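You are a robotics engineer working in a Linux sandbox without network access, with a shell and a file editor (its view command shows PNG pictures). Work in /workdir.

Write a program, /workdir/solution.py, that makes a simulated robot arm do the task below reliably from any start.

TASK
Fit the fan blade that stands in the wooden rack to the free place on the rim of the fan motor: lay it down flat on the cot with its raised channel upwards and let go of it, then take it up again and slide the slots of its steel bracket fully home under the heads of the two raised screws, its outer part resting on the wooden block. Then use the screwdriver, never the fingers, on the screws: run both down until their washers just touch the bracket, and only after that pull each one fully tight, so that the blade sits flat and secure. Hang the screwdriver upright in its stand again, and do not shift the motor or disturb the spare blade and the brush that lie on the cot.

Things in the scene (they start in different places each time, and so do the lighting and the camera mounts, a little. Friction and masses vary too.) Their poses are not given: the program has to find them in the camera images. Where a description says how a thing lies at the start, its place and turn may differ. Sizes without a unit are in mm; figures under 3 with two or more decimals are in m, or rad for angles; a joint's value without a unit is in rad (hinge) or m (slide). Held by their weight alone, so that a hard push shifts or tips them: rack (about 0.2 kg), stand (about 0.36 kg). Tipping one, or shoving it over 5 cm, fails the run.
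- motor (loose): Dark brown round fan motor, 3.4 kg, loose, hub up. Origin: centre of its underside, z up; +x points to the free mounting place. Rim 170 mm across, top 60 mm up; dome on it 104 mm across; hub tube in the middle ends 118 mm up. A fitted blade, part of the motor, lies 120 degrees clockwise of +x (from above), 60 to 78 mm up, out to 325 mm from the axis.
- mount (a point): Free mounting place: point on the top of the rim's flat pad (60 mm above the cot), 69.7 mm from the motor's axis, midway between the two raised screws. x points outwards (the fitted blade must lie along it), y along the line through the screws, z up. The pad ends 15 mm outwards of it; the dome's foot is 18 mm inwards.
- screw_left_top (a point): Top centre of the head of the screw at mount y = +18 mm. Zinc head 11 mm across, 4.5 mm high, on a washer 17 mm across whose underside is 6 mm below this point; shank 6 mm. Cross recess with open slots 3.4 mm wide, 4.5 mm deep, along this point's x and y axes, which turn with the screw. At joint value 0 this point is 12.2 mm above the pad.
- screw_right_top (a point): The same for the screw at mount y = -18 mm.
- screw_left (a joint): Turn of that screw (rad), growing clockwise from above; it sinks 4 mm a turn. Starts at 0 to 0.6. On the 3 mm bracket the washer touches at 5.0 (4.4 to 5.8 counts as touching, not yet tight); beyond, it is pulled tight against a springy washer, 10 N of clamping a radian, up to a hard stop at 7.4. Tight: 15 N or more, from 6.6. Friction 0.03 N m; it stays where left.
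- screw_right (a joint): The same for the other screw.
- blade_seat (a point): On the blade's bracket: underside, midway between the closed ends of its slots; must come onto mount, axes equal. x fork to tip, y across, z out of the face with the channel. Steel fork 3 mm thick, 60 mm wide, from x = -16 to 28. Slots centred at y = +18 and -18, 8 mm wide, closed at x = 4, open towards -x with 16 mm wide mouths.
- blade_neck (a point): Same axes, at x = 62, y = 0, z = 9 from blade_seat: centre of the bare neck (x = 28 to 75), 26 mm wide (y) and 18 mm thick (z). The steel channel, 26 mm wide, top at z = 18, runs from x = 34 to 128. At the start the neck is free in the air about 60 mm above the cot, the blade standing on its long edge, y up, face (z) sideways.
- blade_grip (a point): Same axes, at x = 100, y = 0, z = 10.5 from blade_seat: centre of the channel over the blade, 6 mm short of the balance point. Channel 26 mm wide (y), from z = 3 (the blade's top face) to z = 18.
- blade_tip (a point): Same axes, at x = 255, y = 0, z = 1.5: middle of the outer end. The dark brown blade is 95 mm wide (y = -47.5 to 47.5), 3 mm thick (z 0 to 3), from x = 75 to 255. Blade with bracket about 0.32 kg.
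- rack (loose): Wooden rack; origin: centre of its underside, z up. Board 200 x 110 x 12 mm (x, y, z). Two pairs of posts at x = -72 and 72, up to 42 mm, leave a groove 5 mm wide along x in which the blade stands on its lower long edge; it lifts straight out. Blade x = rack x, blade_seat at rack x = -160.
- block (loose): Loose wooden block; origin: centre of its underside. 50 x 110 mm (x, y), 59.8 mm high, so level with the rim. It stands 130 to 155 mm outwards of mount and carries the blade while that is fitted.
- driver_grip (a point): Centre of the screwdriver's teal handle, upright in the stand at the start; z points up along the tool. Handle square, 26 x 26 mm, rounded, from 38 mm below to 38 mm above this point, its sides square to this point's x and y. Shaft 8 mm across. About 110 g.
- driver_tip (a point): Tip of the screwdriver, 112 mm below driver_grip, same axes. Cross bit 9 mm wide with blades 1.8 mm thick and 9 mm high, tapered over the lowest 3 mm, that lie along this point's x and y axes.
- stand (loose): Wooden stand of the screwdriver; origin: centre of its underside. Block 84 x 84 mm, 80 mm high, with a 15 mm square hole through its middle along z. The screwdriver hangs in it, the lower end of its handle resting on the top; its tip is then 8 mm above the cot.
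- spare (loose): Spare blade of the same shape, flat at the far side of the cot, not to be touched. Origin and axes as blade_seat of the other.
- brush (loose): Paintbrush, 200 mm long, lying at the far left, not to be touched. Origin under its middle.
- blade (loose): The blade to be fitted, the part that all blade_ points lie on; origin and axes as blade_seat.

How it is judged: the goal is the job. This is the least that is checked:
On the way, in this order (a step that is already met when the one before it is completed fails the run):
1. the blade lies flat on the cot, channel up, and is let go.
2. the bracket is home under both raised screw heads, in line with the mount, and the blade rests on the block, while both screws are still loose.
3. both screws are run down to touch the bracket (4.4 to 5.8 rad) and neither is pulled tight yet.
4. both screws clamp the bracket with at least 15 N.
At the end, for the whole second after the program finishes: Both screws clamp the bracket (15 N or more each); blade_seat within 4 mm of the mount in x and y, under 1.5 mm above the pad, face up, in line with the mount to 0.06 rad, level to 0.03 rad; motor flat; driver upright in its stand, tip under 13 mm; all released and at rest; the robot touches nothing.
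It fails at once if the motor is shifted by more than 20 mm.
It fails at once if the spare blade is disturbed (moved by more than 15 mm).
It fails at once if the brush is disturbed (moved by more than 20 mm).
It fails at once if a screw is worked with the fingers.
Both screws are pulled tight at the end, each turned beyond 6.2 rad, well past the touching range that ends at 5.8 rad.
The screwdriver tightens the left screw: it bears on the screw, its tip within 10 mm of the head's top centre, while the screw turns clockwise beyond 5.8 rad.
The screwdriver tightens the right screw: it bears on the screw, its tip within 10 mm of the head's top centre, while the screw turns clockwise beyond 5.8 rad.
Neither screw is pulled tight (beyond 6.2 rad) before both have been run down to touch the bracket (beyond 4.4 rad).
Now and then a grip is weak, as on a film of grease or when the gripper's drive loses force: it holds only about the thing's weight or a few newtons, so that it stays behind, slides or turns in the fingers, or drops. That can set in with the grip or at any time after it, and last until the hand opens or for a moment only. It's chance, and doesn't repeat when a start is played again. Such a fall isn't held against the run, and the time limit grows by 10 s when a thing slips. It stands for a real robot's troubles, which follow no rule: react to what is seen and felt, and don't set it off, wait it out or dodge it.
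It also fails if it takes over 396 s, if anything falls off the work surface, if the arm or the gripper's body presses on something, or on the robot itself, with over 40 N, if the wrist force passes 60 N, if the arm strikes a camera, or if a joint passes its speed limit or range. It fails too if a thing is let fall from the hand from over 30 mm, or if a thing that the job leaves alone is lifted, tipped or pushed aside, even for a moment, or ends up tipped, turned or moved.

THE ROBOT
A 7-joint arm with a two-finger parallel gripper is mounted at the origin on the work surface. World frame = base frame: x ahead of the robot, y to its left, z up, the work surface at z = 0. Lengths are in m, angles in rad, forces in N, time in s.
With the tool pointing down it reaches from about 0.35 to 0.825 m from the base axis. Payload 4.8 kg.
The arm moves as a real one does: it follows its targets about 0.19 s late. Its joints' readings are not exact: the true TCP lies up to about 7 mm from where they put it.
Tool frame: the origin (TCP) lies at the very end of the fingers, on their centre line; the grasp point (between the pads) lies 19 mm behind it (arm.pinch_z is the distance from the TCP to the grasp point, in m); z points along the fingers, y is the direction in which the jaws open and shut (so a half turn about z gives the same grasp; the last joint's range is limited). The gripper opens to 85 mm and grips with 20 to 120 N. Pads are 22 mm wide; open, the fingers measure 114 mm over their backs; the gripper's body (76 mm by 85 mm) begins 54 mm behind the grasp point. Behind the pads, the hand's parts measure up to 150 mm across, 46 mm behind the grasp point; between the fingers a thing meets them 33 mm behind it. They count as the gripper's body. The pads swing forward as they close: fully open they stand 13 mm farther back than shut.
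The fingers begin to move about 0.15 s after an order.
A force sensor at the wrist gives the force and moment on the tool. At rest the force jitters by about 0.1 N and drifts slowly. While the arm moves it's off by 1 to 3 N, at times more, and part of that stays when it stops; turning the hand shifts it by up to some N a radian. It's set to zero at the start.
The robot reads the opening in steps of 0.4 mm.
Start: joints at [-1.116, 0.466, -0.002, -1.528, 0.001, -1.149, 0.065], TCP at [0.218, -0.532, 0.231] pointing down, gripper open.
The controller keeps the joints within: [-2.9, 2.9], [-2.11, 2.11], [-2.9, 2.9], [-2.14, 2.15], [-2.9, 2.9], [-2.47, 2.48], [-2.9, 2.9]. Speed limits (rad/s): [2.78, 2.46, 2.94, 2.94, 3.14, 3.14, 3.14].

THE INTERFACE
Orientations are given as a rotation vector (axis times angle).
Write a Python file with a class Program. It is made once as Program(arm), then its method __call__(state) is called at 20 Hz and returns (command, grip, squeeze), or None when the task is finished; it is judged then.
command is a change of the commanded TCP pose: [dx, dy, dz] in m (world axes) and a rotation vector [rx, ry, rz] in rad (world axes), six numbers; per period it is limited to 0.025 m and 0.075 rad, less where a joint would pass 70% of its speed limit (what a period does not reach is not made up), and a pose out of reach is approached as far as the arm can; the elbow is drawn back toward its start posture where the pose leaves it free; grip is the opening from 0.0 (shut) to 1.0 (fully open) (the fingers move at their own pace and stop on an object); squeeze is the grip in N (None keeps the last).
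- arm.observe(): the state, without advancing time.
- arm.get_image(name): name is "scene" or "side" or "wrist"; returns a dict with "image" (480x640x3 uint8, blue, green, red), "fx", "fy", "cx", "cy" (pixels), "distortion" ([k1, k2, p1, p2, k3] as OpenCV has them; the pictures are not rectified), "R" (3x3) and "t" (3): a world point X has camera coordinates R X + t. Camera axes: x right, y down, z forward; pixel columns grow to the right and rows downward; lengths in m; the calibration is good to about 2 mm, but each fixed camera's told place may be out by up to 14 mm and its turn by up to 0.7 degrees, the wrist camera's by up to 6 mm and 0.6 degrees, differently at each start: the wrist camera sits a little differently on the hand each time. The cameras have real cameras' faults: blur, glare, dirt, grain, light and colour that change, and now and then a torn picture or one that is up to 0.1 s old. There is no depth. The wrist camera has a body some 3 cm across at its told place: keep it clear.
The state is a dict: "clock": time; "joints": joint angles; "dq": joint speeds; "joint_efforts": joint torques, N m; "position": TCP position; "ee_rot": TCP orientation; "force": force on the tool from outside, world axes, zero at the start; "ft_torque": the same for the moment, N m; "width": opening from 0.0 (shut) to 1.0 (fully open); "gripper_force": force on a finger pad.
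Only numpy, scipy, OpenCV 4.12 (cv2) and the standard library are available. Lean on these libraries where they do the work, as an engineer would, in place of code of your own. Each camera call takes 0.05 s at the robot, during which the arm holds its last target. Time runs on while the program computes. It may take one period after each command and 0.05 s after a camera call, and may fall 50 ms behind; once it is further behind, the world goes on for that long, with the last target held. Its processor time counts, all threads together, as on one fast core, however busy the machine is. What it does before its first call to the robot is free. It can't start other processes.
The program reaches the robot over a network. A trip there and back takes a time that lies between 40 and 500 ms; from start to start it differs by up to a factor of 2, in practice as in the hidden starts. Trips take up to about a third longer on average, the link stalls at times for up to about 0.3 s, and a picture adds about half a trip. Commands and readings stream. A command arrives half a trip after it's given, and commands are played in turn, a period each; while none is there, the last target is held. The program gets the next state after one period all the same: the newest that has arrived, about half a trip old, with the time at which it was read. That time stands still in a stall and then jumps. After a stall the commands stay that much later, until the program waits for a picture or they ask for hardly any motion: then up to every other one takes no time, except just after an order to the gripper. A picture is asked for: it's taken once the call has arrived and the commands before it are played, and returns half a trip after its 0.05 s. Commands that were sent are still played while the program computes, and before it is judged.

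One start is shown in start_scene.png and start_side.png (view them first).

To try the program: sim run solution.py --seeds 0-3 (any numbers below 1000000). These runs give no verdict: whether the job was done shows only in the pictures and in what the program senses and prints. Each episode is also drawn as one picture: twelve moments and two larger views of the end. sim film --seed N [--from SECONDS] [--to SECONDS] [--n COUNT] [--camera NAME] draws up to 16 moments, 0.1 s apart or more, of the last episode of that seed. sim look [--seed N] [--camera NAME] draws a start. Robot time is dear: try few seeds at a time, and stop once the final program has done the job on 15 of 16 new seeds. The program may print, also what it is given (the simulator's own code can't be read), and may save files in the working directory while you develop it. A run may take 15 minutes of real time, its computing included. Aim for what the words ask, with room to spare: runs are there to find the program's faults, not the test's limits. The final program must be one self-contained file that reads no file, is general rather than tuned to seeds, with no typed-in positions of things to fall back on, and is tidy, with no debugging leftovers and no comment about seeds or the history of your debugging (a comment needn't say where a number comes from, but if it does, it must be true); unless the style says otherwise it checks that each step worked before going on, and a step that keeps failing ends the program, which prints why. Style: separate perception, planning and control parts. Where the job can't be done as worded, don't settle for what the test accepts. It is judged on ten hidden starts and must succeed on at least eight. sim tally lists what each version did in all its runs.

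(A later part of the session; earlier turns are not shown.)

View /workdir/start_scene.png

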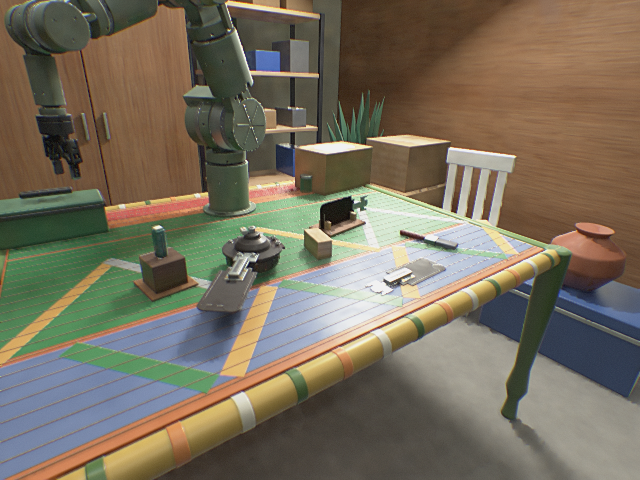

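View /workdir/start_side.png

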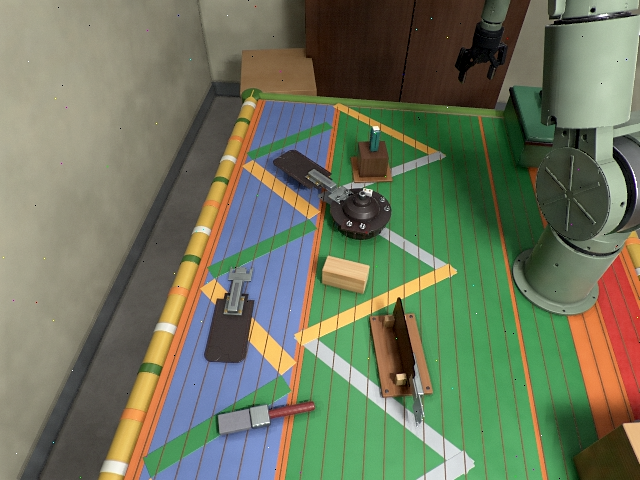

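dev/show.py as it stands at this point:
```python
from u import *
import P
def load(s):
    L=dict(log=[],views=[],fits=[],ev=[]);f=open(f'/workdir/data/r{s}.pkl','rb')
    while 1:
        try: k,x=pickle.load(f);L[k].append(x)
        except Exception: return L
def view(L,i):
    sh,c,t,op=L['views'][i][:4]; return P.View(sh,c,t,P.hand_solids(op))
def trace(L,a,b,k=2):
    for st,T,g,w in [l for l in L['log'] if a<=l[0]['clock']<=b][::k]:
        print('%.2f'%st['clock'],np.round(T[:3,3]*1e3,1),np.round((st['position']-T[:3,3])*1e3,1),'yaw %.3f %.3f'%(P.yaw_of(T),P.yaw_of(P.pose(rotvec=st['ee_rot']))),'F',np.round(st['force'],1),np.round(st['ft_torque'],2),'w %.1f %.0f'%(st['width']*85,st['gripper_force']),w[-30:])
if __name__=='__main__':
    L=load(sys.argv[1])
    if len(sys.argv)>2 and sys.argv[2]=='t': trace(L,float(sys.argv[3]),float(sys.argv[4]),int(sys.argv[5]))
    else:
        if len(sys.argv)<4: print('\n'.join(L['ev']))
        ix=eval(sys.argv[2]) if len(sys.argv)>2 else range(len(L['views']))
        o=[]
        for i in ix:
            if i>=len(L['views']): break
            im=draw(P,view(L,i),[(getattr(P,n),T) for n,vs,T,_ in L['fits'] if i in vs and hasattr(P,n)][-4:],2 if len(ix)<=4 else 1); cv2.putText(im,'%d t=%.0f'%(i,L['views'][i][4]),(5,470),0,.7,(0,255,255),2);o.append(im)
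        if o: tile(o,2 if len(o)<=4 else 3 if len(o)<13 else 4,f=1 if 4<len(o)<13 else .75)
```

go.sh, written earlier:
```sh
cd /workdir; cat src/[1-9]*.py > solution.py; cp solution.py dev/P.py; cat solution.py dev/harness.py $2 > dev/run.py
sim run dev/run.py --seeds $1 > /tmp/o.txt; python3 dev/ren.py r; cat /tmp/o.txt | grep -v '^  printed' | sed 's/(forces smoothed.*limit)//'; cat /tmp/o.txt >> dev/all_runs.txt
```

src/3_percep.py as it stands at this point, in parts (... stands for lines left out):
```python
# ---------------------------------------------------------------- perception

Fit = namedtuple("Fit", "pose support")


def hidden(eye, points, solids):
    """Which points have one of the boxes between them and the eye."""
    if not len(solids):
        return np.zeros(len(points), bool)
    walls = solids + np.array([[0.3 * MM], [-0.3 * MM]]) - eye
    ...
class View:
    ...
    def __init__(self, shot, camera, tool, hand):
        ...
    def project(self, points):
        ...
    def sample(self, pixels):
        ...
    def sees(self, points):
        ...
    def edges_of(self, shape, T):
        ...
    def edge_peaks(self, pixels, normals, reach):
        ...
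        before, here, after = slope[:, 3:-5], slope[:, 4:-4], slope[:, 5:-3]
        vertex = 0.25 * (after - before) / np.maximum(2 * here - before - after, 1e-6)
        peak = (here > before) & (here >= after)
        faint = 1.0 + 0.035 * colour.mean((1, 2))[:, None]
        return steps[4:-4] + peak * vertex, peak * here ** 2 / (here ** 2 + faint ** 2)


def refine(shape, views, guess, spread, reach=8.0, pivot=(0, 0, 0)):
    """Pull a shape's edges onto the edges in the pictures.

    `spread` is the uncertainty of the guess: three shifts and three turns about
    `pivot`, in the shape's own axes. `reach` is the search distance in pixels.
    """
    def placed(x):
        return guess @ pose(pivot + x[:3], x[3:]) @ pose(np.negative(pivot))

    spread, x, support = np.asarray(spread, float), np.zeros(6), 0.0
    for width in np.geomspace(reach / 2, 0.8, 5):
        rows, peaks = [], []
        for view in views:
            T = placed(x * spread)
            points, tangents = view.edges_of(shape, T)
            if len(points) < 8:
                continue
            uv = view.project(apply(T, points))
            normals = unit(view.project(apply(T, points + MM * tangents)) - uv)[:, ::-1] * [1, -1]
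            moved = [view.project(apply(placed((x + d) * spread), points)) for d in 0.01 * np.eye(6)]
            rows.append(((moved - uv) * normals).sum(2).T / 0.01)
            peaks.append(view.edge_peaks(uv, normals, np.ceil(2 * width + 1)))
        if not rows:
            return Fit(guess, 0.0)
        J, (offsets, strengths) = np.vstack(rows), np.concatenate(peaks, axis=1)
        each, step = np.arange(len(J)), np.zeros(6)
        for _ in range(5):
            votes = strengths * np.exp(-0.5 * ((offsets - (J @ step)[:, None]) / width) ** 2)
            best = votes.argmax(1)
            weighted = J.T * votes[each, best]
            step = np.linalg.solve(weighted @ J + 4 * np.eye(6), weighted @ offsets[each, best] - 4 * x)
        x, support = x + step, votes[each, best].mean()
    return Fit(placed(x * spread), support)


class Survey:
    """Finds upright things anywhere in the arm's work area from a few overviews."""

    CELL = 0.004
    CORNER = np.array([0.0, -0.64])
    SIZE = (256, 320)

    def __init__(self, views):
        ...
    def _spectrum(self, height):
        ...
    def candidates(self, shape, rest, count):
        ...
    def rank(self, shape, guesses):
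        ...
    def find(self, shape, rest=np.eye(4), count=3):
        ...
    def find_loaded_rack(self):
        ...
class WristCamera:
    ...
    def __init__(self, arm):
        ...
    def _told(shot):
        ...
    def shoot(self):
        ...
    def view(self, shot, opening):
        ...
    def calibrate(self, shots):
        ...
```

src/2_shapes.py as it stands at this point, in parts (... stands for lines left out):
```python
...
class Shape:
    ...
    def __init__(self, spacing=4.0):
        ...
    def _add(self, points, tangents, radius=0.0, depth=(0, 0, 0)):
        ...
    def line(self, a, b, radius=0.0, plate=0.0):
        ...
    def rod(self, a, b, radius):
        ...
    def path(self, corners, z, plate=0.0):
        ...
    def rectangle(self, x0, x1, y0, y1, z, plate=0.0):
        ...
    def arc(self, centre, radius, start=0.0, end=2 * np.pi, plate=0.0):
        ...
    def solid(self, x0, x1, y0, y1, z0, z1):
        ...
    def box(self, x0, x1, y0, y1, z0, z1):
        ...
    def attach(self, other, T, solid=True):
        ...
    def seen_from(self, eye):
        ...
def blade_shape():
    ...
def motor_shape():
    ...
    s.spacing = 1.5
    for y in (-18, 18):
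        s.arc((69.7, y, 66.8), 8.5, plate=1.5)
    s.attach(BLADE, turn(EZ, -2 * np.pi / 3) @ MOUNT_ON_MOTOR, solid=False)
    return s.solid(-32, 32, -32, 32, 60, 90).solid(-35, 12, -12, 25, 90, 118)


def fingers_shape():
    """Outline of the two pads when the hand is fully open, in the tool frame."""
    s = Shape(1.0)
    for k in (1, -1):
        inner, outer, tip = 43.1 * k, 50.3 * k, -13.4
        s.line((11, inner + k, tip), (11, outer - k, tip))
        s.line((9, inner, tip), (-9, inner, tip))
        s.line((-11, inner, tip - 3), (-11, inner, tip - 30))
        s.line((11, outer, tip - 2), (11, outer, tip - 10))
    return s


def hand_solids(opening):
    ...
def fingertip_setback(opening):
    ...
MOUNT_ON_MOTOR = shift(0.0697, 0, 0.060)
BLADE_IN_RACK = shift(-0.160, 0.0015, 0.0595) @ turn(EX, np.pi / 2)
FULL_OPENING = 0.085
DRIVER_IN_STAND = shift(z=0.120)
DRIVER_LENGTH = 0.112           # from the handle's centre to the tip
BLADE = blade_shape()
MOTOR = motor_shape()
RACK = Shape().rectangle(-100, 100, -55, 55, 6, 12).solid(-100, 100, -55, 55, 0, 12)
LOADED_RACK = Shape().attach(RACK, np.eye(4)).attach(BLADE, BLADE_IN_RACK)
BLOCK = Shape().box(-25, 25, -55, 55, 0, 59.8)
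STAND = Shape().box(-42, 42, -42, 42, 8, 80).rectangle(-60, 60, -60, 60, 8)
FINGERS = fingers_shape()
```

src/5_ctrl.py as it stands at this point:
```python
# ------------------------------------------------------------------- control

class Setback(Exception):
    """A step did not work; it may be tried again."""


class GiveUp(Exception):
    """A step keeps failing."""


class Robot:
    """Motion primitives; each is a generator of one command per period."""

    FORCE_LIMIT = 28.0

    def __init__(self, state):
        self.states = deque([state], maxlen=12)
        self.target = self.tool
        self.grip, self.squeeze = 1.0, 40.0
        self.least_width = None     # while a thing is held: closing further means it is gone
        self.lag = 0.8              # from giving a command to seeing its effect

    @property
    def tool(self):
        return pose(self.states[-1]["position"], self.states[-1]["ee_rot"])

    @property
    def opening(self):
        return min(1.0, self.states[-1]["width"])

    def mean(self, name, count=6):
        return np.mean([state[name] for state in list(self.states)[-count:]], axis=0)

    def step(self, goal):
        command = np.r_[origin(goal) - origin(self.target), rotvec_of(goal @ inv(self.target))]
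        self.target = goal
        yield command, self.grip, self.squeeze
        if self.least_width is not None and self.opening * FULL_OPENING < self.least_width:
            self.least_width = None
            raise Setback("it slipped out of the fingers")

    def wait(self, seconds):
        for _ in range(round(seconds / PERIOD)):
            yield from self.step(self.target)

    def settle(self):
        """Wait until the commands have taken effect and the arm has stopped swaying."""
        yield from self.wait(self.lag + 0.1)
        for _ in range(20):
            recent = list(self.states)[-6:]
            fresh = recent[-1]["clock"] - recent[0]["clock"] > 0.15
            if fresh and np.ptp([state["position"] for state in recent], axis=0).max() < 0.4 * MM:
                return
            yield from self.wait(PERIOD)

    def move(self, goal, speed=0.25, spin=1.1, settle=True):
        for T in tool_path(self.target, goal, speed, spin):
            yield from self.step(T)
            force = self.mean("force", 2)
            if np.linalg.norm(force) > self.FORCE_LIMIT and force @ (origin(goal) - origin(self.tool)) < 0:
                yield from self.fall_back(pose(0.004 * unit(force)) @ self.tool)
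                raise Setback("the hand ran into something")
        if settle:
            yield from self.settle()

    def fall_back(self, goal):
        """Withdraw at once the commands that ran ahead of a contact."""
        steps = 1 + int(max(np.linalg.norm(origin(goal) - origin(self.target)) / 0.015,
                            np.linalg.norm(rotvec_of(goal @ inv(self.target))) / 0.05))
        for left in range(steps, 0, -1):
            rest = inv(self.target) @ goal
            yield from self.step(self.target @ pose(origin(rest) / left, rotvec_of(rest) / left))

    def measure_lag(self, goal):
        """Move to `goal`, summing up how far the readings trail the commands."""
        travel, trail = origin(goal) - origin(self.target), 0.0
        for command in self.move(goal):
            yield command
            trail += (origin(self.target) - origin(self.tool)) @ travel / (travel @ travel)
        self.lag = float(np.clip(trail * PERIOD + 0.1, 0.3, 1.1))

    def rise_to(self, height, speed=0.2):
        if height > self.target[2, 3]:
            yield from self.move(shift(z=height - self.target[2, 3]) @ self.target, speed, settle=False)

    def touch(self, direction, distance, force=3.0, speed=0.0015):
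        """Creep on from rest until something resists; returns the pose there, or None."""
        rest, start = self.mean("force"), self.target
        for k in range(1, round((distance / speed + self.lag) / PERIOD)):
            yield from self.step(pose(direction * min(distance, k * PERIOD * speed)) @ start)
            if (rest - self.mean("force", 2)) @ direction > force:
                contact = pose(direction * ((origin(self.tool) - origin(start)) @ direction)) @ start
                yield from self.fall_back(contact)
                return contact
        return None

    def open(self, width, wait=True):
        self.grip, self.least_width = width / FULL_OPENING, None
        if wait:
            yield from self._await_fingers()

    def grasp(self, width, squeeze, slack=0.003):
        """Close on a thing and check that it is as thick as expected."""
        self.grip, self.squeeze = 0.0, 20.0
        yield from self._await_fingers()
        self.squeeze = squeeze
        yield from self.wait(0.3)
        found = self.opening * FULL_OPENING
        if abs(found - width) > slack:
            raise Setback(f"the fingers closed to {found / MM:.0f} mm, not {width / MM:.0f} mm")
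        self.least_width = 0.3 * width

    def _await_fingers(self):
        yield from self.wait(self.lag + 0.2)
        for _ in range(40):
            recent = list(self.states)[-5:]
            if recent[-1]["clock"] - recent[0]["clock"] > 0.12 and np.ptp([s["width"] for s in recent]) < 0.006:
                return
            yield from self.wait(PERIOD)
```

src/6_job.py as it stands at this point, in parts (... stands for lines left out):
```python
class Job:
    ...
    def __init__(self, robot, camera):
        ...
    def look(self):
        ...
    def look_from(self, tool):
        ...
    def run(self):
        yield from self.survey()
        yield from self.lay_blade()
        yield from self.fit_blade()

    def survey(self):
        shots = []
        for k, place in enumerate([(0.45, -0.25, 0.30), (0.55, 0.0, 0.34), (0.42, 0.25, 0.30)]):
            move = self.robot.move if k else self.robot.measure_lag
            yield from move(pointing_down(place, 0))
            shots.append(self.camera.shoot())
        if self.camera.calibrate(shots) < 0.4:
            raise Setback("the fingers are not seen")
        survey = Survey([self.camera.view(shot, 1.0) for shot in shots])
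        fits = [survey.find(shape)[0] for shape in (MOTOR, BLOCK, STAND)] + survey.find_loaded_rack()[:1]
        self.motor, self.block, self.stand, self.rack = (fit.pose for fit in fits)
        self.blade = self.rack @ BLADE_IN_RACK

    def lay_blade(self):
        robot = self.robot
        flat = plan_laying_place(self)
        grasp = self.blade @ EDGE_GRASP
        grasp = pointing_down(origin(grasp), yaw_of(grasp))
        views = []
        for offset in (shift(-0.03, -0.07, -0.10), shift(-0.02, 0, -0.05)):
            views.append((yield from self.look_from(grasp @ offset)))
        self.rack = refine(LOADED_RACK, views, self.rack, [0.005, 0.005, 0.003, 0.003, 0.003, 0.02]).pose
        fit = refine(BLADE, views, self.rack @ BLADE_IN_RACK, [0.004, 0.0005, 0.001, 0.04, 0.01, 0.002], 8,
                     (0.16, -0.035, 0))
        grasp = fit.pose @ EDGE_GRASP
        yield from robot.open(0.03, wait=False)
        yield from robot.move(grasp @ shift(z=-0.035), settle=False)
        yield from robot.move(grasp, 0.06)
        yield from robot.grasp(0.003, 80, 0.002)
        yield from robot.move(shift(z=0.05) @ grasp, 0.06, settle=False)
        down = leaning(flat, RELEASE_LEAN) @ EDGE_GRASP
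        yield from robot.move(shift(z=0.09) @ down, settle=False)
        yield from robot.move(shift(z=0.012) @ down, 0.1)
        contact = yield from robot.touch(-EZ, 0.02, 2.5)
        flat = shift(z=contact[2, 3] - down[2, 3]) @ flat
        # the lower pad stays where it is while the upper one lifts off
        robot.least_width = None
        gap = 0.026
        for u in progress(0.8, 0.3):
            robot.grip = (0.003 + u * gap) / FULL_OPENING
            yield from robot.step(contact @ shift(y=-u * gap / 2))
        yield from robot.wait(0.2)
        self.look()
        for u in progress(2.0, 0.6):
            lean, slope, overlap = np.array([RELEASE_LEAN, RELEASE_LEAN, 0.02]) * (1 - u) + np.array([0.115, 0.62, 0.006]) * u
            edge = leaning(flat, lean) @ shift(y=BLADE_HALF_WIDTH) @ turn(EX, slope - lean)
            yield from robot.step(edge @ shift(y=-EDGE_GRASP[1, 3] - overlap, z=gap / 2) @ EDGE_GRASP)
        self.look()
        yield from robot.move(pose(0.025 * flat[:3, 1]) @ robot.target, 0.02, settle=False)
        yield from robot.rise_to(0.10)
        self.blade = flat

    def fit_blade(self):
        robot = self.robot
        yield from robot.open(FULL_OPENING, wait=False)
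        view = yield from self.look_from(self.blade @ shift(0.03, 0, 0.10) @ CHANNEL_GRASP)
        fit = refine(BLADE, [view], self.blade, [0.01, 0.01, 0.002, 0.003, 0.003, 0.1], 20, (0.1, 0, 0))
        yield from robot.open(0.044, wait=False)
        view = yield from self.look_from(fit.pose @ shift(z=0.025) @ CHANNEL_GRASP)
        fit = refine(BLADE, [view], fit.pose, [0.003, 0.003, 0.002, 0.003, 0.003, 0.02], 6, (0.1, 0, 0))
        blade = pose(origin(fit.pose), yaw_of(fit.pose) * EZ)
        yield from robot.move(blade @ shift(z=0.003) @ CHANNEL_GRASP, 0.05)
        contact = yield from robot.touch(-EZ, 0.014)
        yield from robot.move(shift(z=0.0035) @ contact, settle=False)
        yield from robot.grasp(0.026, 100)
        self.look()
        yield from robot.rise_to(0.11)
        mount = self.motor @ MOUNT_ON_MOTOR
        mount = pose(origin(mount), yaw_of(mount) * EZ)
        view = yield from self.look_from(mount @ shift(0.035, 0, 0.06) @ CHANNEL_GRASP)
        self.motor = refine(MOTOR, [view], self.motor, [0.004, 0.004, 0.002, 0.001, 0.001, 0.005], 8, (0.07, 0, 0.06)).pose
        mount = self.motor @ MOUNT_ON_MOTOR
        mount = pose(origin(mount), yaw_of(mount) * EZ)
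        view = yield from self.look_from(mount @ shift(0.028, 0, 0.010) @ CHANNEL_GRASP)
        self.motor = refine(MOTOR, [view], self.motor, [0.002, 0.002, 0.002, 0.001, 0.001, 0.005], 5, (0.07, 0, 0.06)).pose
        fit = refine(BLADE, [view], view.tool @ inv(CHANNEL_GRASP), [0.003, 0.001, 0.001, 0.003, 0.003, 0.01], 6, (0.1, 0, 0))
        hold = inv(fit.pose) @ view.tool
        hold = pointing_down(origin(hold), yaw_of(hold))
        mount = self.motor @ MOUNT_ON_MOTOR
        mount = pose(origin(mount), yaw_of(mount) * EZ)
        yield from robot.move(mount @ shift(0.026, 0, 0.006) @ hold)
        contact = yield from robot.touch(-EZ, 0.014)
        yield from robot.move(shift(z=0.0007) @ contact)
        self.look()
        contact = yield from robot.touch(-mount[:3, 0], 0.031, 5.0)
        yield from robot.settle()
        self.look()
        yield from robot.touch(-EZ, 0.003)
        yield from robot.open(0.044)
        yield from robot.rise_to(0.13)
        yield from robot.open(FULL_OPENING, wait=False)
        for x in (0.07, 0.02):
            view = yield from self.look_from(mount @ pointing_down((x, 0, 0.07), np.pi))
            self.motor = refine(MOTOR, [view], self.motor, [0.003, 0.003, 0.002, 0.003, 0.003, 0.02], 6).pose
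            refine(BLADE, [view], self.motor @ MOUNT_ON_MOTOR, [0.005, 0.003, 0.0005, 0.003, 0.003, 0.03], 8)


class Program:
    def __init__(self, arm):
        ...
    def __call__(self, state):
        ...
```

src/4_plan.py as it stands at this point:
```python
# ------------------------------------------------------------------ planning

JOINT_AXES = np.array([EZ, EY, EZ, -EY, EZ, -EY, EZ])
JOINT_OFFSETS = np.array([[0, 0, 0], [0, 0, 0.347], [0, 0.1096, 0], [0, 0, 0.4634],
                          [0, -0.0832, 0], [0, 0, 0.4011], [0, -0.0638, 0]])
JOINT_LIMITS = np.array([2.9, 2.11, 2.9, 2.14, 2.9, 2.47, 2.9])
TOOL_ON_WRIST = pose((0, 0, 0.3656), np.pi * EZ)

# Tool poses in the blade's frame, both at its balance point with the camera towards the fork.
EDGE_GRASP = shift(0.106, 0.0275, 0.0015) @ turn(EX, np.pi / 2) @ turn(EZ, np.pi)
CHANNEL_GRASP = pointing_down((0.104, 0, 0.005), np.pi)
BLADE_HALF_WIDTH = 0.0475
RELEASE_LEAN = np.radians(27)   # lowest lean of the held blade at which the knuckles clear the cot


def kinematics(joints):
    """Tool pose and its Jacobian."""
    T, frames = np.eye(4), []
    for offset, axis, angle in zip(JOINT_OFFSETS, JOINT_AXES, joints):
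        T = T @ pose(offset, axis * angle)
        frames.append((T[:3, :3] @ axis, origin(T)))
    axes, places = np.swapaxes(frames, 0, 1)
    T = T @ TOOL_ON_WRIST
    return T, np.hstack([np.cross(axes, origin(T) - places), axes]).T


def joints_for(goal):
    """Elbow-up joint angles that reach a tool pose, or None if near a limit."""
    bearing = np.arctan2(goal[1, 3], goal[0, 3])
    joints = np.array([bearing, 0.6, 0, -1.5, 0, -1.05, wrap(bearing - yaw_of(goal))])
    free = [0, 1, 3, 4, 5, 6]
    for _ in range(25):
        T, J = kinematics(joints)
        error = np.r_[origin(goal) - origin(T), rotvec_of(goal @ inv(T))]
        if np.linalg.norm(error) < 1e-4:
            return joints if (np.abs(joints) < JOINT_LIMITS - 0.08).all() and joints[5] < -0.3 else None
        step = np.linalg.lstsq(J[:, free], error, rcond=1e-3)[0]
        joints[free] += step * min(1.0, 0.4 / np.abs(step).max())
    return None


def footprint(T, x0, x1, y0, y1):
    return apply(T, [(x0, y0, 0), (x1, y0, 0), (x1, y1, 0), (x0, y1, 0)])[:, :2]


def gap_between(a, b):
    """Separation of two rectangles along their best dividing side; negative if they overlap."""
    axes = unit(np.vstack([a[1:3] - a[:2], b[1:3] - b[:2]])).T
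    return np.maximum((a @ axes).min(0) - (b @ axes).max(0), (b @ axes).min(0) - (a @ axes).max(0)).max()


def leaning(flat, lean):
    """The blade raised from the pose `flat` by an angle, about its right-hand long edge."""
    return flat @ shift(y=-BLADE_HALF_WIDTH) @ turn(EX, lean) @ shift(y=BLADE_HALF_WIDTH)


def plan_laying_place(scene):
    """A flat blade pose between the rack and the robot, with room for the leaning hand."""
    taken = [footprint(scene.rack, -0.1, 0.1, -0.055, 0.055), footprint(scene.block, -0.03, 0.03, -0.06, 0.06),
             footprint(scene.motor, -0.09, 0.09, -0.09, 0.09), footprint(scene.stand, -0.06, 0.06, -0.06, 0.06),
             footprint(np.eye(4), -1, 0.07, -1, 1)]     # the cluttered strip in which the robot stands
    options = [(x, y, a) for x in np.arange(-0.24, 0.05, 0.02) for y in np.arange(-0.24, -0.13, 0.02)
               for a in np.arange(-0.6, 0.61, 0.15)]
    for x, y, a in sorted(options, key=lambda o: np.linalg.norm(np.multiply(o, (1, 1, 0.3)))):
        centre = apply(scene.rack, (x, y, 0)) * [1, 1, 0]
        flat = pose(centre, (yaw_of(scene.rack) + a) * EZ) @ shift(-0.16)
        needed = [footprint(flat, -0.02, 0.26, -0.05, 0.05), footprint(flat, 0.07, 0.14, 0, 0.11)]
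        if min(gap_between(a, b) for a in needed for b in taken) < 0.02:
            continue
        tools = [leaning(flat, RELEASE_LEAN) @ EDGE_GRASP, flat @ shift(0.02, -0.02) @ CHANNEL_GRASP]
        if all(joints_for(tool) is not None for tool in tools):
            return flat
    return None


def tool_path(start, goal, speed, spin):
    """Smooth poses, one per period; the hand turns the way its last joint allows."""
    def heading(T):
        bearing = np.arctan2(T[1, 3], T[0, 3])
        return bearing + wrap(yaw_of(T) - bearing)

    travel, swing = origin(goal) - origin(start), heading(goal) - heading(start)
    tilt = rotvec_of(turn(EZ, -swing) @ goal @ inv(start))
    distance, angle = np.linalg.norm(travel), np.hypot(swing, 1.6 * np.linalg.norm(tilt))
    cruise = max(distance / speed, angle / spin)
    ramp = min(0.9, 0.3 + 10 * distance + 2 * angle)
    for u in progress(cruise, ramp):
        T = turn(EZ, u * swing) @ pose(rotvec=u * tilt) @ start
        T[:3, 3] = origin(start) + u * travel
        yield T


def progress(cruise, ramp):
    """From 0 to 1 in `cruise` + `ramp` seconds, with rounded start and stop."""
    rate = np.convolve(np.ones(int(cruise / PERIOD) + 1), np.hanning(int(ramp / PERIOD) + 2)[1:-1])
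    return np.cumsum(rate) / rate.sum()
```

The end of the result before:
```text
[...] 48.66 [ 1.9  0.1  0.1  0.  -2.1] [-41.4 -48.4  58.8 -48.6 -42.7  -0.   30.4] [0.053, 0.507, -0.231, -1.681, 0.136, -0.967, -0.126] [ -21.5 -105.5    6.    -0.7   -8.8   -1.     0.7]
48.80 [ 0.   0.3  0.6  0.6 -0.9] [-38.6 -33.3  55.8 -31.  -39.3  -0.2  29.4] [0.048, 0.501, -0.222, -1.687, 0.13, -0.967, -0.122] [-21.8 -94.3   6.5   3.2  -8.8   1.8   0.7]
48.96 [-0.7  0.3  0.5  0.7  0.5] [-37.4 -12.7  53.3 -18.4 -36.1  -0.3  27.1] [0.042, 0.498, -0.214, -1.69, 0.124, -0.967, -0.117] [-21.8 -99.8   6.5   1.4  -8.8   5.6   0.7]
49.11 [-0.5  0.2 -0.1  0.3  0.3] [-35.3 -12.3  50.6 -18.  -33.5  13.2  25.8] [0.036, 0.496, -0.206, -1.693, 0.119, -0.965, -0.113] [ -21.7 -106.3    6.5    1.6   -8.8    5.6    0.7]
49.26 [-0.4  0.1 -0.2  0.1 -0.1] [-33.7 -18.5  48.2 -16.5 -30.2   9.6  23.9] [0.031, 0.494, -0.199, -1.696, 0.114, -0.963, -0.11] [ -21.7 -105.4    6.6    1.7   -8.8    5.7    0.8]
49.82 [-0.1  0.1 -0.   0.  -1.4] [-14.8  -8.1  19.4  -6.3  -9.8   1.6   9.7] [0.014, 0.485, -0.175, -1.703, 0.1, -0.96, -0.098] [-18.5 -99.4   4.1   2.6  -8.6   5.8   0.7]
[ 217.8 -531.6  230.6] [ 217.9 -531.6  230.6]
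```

```bash
cd /workdir; cat > dev/x4.py <<'E'
def _run(self):
    r=self.robot
    m=np.array([.52,-.09,.26])
    yield from r.measure_lag(pointing_down(m,2.5)); self.look()
    yield from r.move(pointing_down(m,2.7),settle=False,spin=.08)
    y=2.7
    for w in np.r_[np.linspace(0,.6,8),np.linspace(.6,0,240),np.zeros(40),np.full(120,.2),np.zeros(30)]:
        y-=w*.05; yield from r.step(pointing_down(m,y))
Job.run=_run
E
bash dev/go.sh 3-3 dev/x4.py; cd dev; python3 - <<'E'
from show import *
L=load(3);l=[x for x in L['log'] if 6<=x[0]['clock']]
g=lambda k:np.array([x[0][k] for x in l]);t=g('clock');T=np.array([x[1][:3,3] for x in l]);e=g('joint_efforts')
plot(t,[('err',(g('position')-T)*1e3,(-6,6)),('dq',g('dq'),(-.15,.15)),('dq7',g('dq')[:,6],(0,.6)),('tau',(e-[0,-70,-7,24,-1,0,0])/[21,32,14,22,7.8,5.7,.8],(-1.5,1.5))],H=300)
E
```

View /workdir/pics/a.png

```text
seed 3: ran (32.92 s)
  peaks : {'wrist_N': 0.61, 'joint_speed': 0.24}
    /workdir/data/tmp_801136547053.pkl
    lag 0.59
seed 3 drawn, picture: /workdir/pics/film_30_3.png
1 run
```

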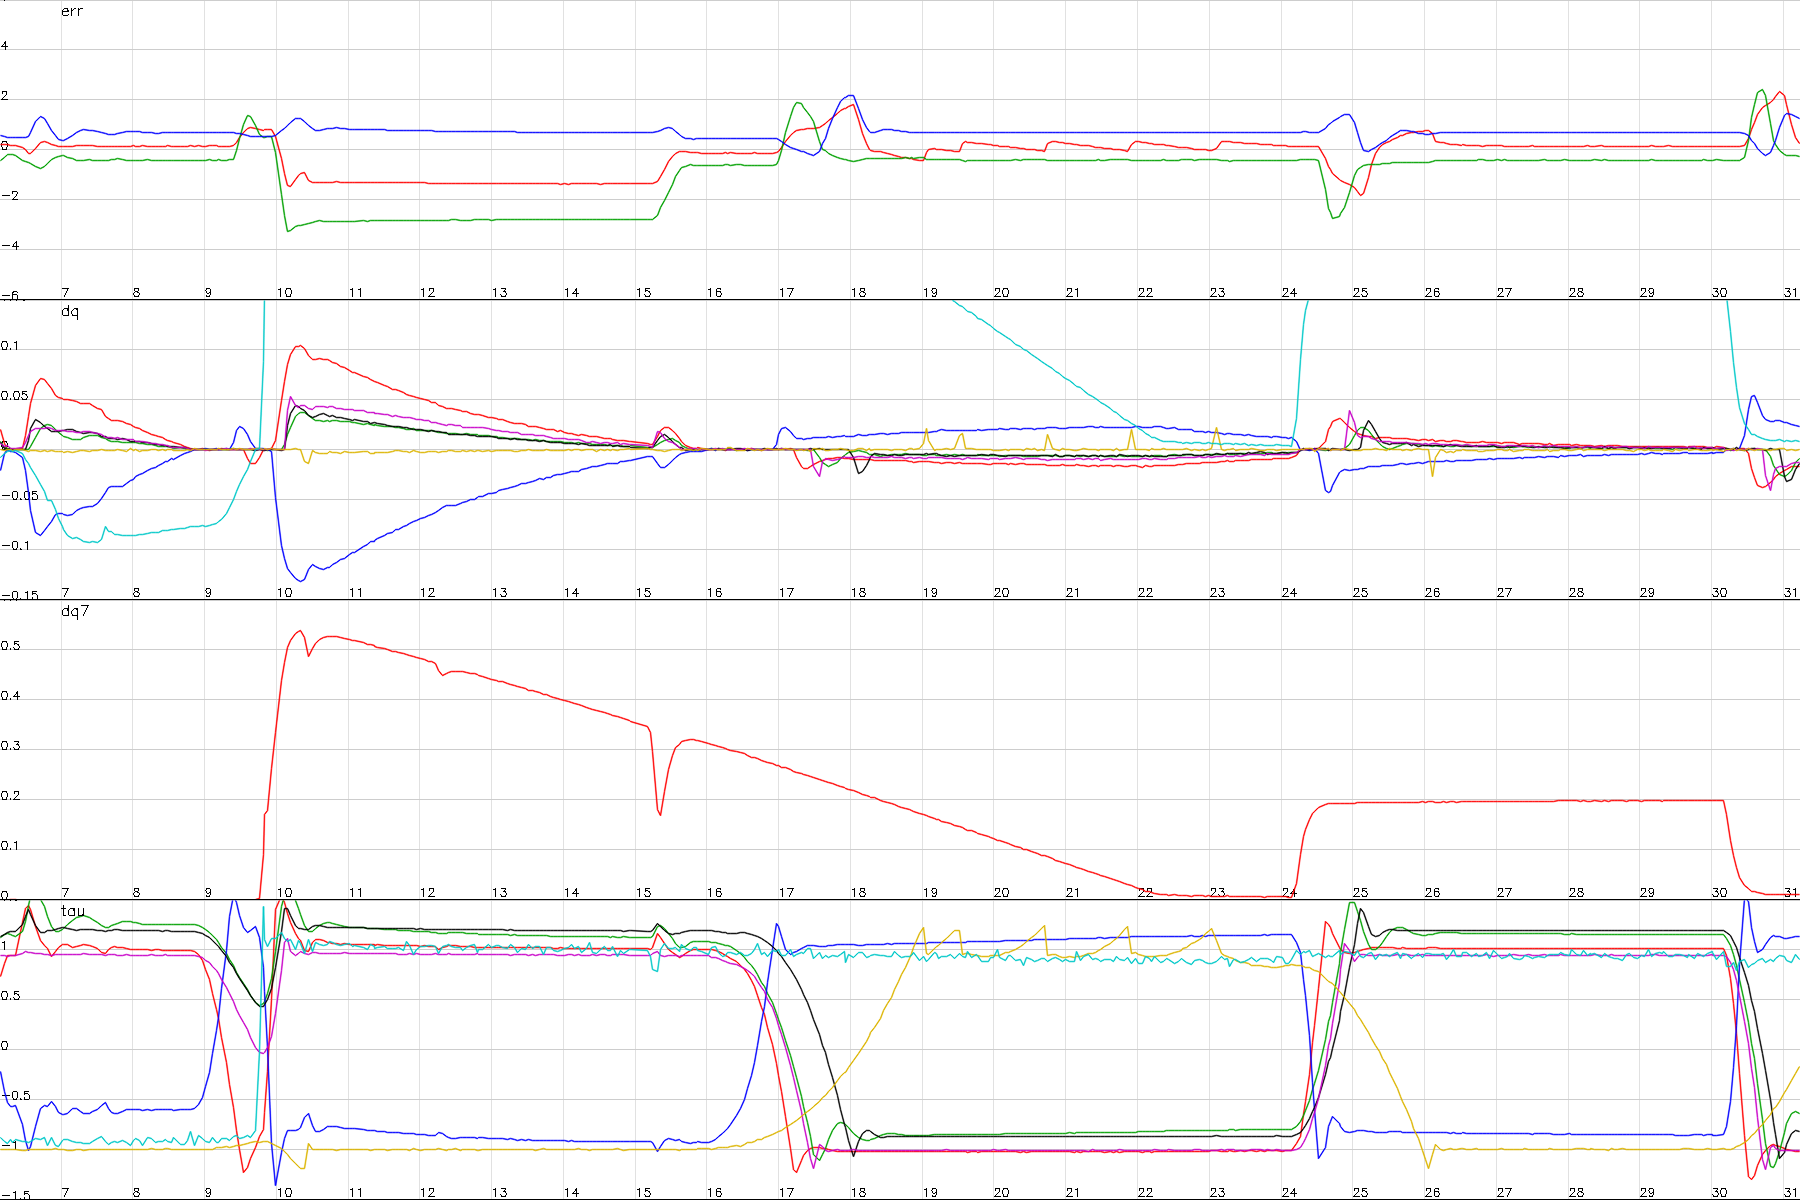

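```bash
cd /workdir; python3 - <<'E'
s=open('src/3_percep.py').read()
a=s.index('def refine(');b=s.index('class Survey')
s=s[:a]+'''def best_trial(J, offsets, strengths, trials):
    """The trial step that brings the most edge points onto a colour step."""
    closeness = ndimage.gaussian_filter1d(ndimage.maximum_filter1d(strengths, 5, axis=1), 1.5, axis=1)
    closeness = np.pad(closeness, ((0, 0), (1, 1)))
    columns = np.round(2 * trials @ J.T + closeness.shape[1] // 2).astype(int).clip(0, closeness.shape[1] - 1)
    return trials[np.argmax(closeness[np.arange(len(J)), columns].mean(1) - 0.003 * (trials ** 2).sum(1))]


def refine(shape, views, guess, spread, reach=8.0, pivot=(0, 0, 0)):
    """Pull a shape's edges onto the edges in the pictures.

    `spread` is the uncertainty of the guess: three shifts and three turns about
    `pivot`, in the shape's own axes. `reach` is the search distance in pixels.
    The support is the share of the visible edges that the pictures confirm.
    """
    def placed(x):
        return guess @ pose(pivot + x[:3], x[3:]) @ pose(np.negative(pivot))

    spread, x, support = np.asarray(spread, float), np.zeros(6), 0.0
    for search, scatter, width in ((reach, 1.0, 2.0), (reach / 2, 0.3, 1.5), (3, 0, 1.0), (3, 0, 0.8)):
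        rows, peaks = [], []
        T = placed(x * spread)
        for view in views:
            points, tangents = view.edges_of(shape, T)
            if len(points) < 8:
                continue
            uv = view.project(apply(T, points))
            normals = unit(view.project(apply(T, points + MM * tangents)) - uv)[:, ::-1] * [1, -1]
            moved = [view.project(apply(placed((x + d) * spread), points)) for d in 0.01 * np.eye(6)]
            rows.append(((moved - uv) * normals).sum(2).T / 0.01)
            peaks.append(view.edge_peaks(uv, normals, max(3, np.ceil(search))))
        if not rows:
            return Fit(guess, 0.0)
        J, (offsets, strengths) = np.vstack(rows), np.concatenate(peaks, axis=1)
        each, step = np.arange(len(J)), np.zeros(6)
        if scatter:
            some = slice(None, None, 1 + len(J) // 300)
            step = best_trial(J[some], strengths[some], scatter * TRIALS[:int(scatter * len(TRIALS))])
        for _ in range(5):
            votes = strengths * np.exp(-0.5 * ((offsets - (J @ step)[:, None]) / width) ** 2)
            best = votes.argmax(1)
            weighted = J.T * votes[each, best]
            step = np.linalg.solve(weighted @ J + 4 * np.eye(6), weighted @ offsets[each, best] - 4 * x)
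        x, support = x + step, votes[each, best].mean()
    return Fit(placed(x * spread), support)


'''.replace("def best_trial(J, offsets, strengths","def best_trial(J, strengths")+s[b:]
s=s.replace('Fit = namedtuple("Fit", "pose support")','Fit = namedtuple("Fit", "pose support")\nTRIALS = np.vstack([np.zeros(6), np.random.default_rng(0).normal(size=(3000, 6))])')
open('src/3_percep.py','w').write(s)

s=open('src/2_shapes.py').read()
s=s.replace("def fingers_shape",'''def handle_shape():
    s = Shape(1.0).rectangle(-10, 10, -10, 10, 38.5)
    s.spacing = 3.0
    for x in (-9, 9):
        for y in (-9, 9):
            s.rod((x, y, -34), (x, y, 34), 4)
    return s.solid(-13, 13, -9, 9, -38, 38).solid(-9, 9, -13, 13, -38, 38)


def fingers_shape''').replace("FINGERS = ","HANDLE = handle_shape()\nFINGERS = ")
open('src/2_shapes.py','w').write(s)

s=open('src/5_ctrl.py').read()
s=s.replace("speed=0.0015","speed=0.001")
s=s.replace("    def rise_to(",'''    def synchronise(self):
        """Take over the controller's own target: the pose the free arm settles at."""
        seen = []
        for _ in range(20):
            yield from self.wait(PERIOD)
            seen.append(np.r_[origin(self.tool), rotvec_of(inv(self.target) @ self.tool)])
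        middle = np.median(seen, axis=0)
        self.target = self.target @ pose(rotvec=middle[3:])
        self.target[:3, 3] = middle[:3]

    def rise_to(''')
open('src/5_ctrl.py','w').write(s)

s=open('src/6_job.py').read()
s=s.replace("        if self.camera.calibrate","        yield from self.robot.synchronise()\n        if self.camera.calibrate")
s=s.replace("robot.grasp(0.003, 80, 0.002)","robot.grasp(0.003, 50, 0.002)").replace("shift(z=0.012) @ down, 0.1","shift(z=0.007) @ down, 0.1").replace("robot.touch(-EZ, 0.02, 2.5)","robot.touch(-EZ, 0.016, 1.8, 0.003)")
s=s.replace("""        yield from robot.move(blade @ shift(z=0.003) @ CHANNEL_GRASP, 0.05)
        contact = yield from robot.touch(-EZ, 0.014)
        yield from robot.move(shift(z=0.0035) @ contact, settle=False)
        yield from robot.grasp(0.026, 100)
""","""        yield from robot.move(blade @ CHANNEL_GRASP, 0.04)
        yield from robot.grasp(0.026, 70)
""").replace("shift(0.026, 0, 0.006)","shift(0.026, 0, 0.004)").replace("z=0.0007","z=0.0012").replace("0.031, 5.0)","0.031, 4.0, 0.003)")
s=s.replace("        yield from self.fit_blade()\n","        yield from self.fit_blade()\n        yield from self.probe()\n")
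s=s.replace("\n\nclass Program",'''
    def probe(self):
        robot = self.robot
        yield from robot.rise_to(0.24)
        stand = self.stand @ turn(EZ, wrap(yaw_of(self.stand) + 0.5, np.pi / 2) - 0.5 - yaw_of(self.stand))
        views = []
        for x, z in ((-0.07, 0.20), (0.0, 0.18)):
            views.append((yield from self.look_from(pointing_down(apply(stand, (x, 0, z)), yaw_of(stand)))))
        stand = refine(STAND, views, stand, [0.003, 0.003, 0.003, 0.003, 0.003, 0.02], 6).pose
        driver = refine(HANDLE, views, stand @ DRIVER_IN_STAND, [0.002, 0.002, 0.003, 0.003, 0.003, 0.2], 10).pose
        driver[2, 3] = stand[2, 3] + 0.118
        yield from robot.open(0.05, wait=False)
        yield from robot.move(pointing_down(apply(driver, (0, 0, -0.006)), yaw_of(driver)), 0.06)
        yield from robot.grasp(0.026, 60)
        self.look()
        yield from robot.move(shift(z=0.09) @ robot.target, 0.06)
        self.look()
        yield from robot.rise_to(0.26)
        mount = self.motor @ MOUNT_ON_MOTOR
        yield from robot.move(pointing_down(apply(mount, (0, 0, 0.2)), yaw_of(mount)), settle=False)
        for p, a in (((0.05, 0.05, 0.15), 0), ((0, 0.018, 0.145), 1.0), ((0, 0.018, 0.124), 1.0), ((0, -0.018, 0.135), -0.5), ((0, -0.018, 0.135), -2.5)):
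            view = yield from self.look_from(pointing_down(apply(mount, p), yaw_of(mount) + a))
            refine(MOTOR, [view], self.motor, [0.003, 0.003, 0.002, 0.003, 0.003, 0.02], 6)


class Program''')
open('src/6_job.py','w').write(s)
E
sed -i 's/pointing_down((0.104, 0, 0.005)/pointing_down((0.104, 0, 0.007)/' src/4_plan.py
time bash dev/go.sh 3-3; cd dev; python3 show.py 3 'range(8,24)'
```

View /workdir/pics/a.png

```text
seed 3: ran (133.26 s, 2.59 s of it while the program computed)
  peaks : {'wrist_N': 33.94, 'joint_speed': 0.46}
    /workdir/data/tmp_877751157758.pkl
    lag 0.58
seed 3 drawn, picture: /workdir/pics/film_31_3.png
1 run
13.2 rank MOTOR [0.71 0.3  0.27] at [ 504.5  -165.25   -2.37] yaw 1.445
13.2 rank BLOCK [0.65 0.43 0.41] at [529.52  36.67  -0.78] yaw -1.738
13.2 rank STAND [0.64 0.35 0.31] at [ 477.25 -385.91   -1.51] yaw -0.146
13.2 rank LOADED_RACK [0.68 0.46 0.4  0.39] at [404.99 196.96  -2.12] yaw -1.571
22.6 lay_blade fit LOADED_RACK v[3, 4] sup 0.63 d [ 1.99  0.   -0.8 ] [ 0.38  0.34 -0.36] at [405.   194.97  -2.92]
22.6 lay_blade fit BLADE v[3, 4] sup 0.68 d [0.52 0.16 1.16] [44.59 -0.26 -0.29] at [405.26 354.43  56.81]
37.6 touch (array([291.45, 387.54,  34.6 ]), np.float64(7.8))
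49.1 fit_blade fit BLADE v[7] sup 0.56 d [-12.22  13.17  -1.61] [ 0.19 -0.13 10.69] at [303.68 505.25  -2.4 ]
52.3 fit_blade fit BLADE v[8] sup 0.54 d [ 1.09 -0.03  0.26] [ 0.47 -0.15 -0.69] at [303.5  504.18  -2.13]
62.5 fit_blade fit MOTOR v[10] sup 0.85 d [-2.89  1.74 -0.31] [0.01 0.   1.25] at [ 502.41 -167.89   -2.69]
65.3 fit_blade fit MOTOR v[11] sup 0.82 d [-0.09  0.12  0.53] [ 0.01 -0.01  0.77] at [ 502.28 -167.97   -2.16]
65.3 fit_blade fit BLADE v[11] sup 0.56 d [ 0.66 -0.32  0.65] [0.03 0.79 1.78] at [514.73 -70.7   68.21]
72.1 touch (array([526.83,  29.38,  64.87]), np.float64(3.6))
84.4 touch None
87.9 touch (array([523.  ,  -1.38,  64.8 ]), np.float64(1.3))
91.4 fit_blade fit MOTOR v[14] sup 0.65 d [ 0.76 -1.06 -0.88] [-0.38  0.36 -2.95] at [ 503.42 -167.34   -3.03]
91.4 fit_blade fit BLADE v[14] sup 0.75 d [3.81 1.29 0.16] [ 0.12 -0.24  2.57] at [511.51 -94.41  57.3 ]
93.8 fit_blade fit MOTOR v[15] sup 0.65 d [ 0.07 -0.65  0.79] [-0.42  0.38  1.09] at [ 504.08 -167.35   -2.25]
93.8 fit_blade fit BLADE v[15] sup 0.75 d [4.25 1.53 0.22] [ 0.14 -0.66  1.18] at [511.89 -93.92  58.12]
102.4 probe fit STAND v[16, 17] sup 0.78 d [ 1.5  -0.56  0.98] [ 2.62 -0.3  -6.99] at [ 478.66 -386.68   -0.53]
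102.4 probe fit HANDLE v[16, 17] sup 0.58 d [-0.34  0.41 -1.8 ] [  0.08  -0.39 -33.82] at [ 478.07 -386.56  117.66]
116.9 probe fit MOTOR v[20] sup 0.51 d [ 0.07  1.18 -0.38] [-0.06  0.06 -8.23] at [ 502.92 -167.13   -2.62]
120.8 probe fit MOTOR v[21] sup 0.62 d [-0.18  0.91 -0.36] [-0.22  0.24 -0.47] at [ 503.15 -167.41   -2.61]
122.7 probe fit MOTOR v[22] sup 0.59 d [0.23 0.89 0.47] [-0.17  0.08 -8.39] at [ 503.23 -167.01   -1.78]
126.8 probe fit MOTOR v[23] sup 0.69 d [0.65 0.5  0.43] [ 0.38 -1.09  0.42] at [ 503.66 -166.64   -1.82]
131.4 probe fit MOTOR v[24] sup 0.67 d [ 0.86 -0.32 -0.26] [-0.79  0.05 -0.82] at [ 504.5  -166.53   -2.51]

real	3m6.657s
user	0m0.079s
sys	0m0.025s
```

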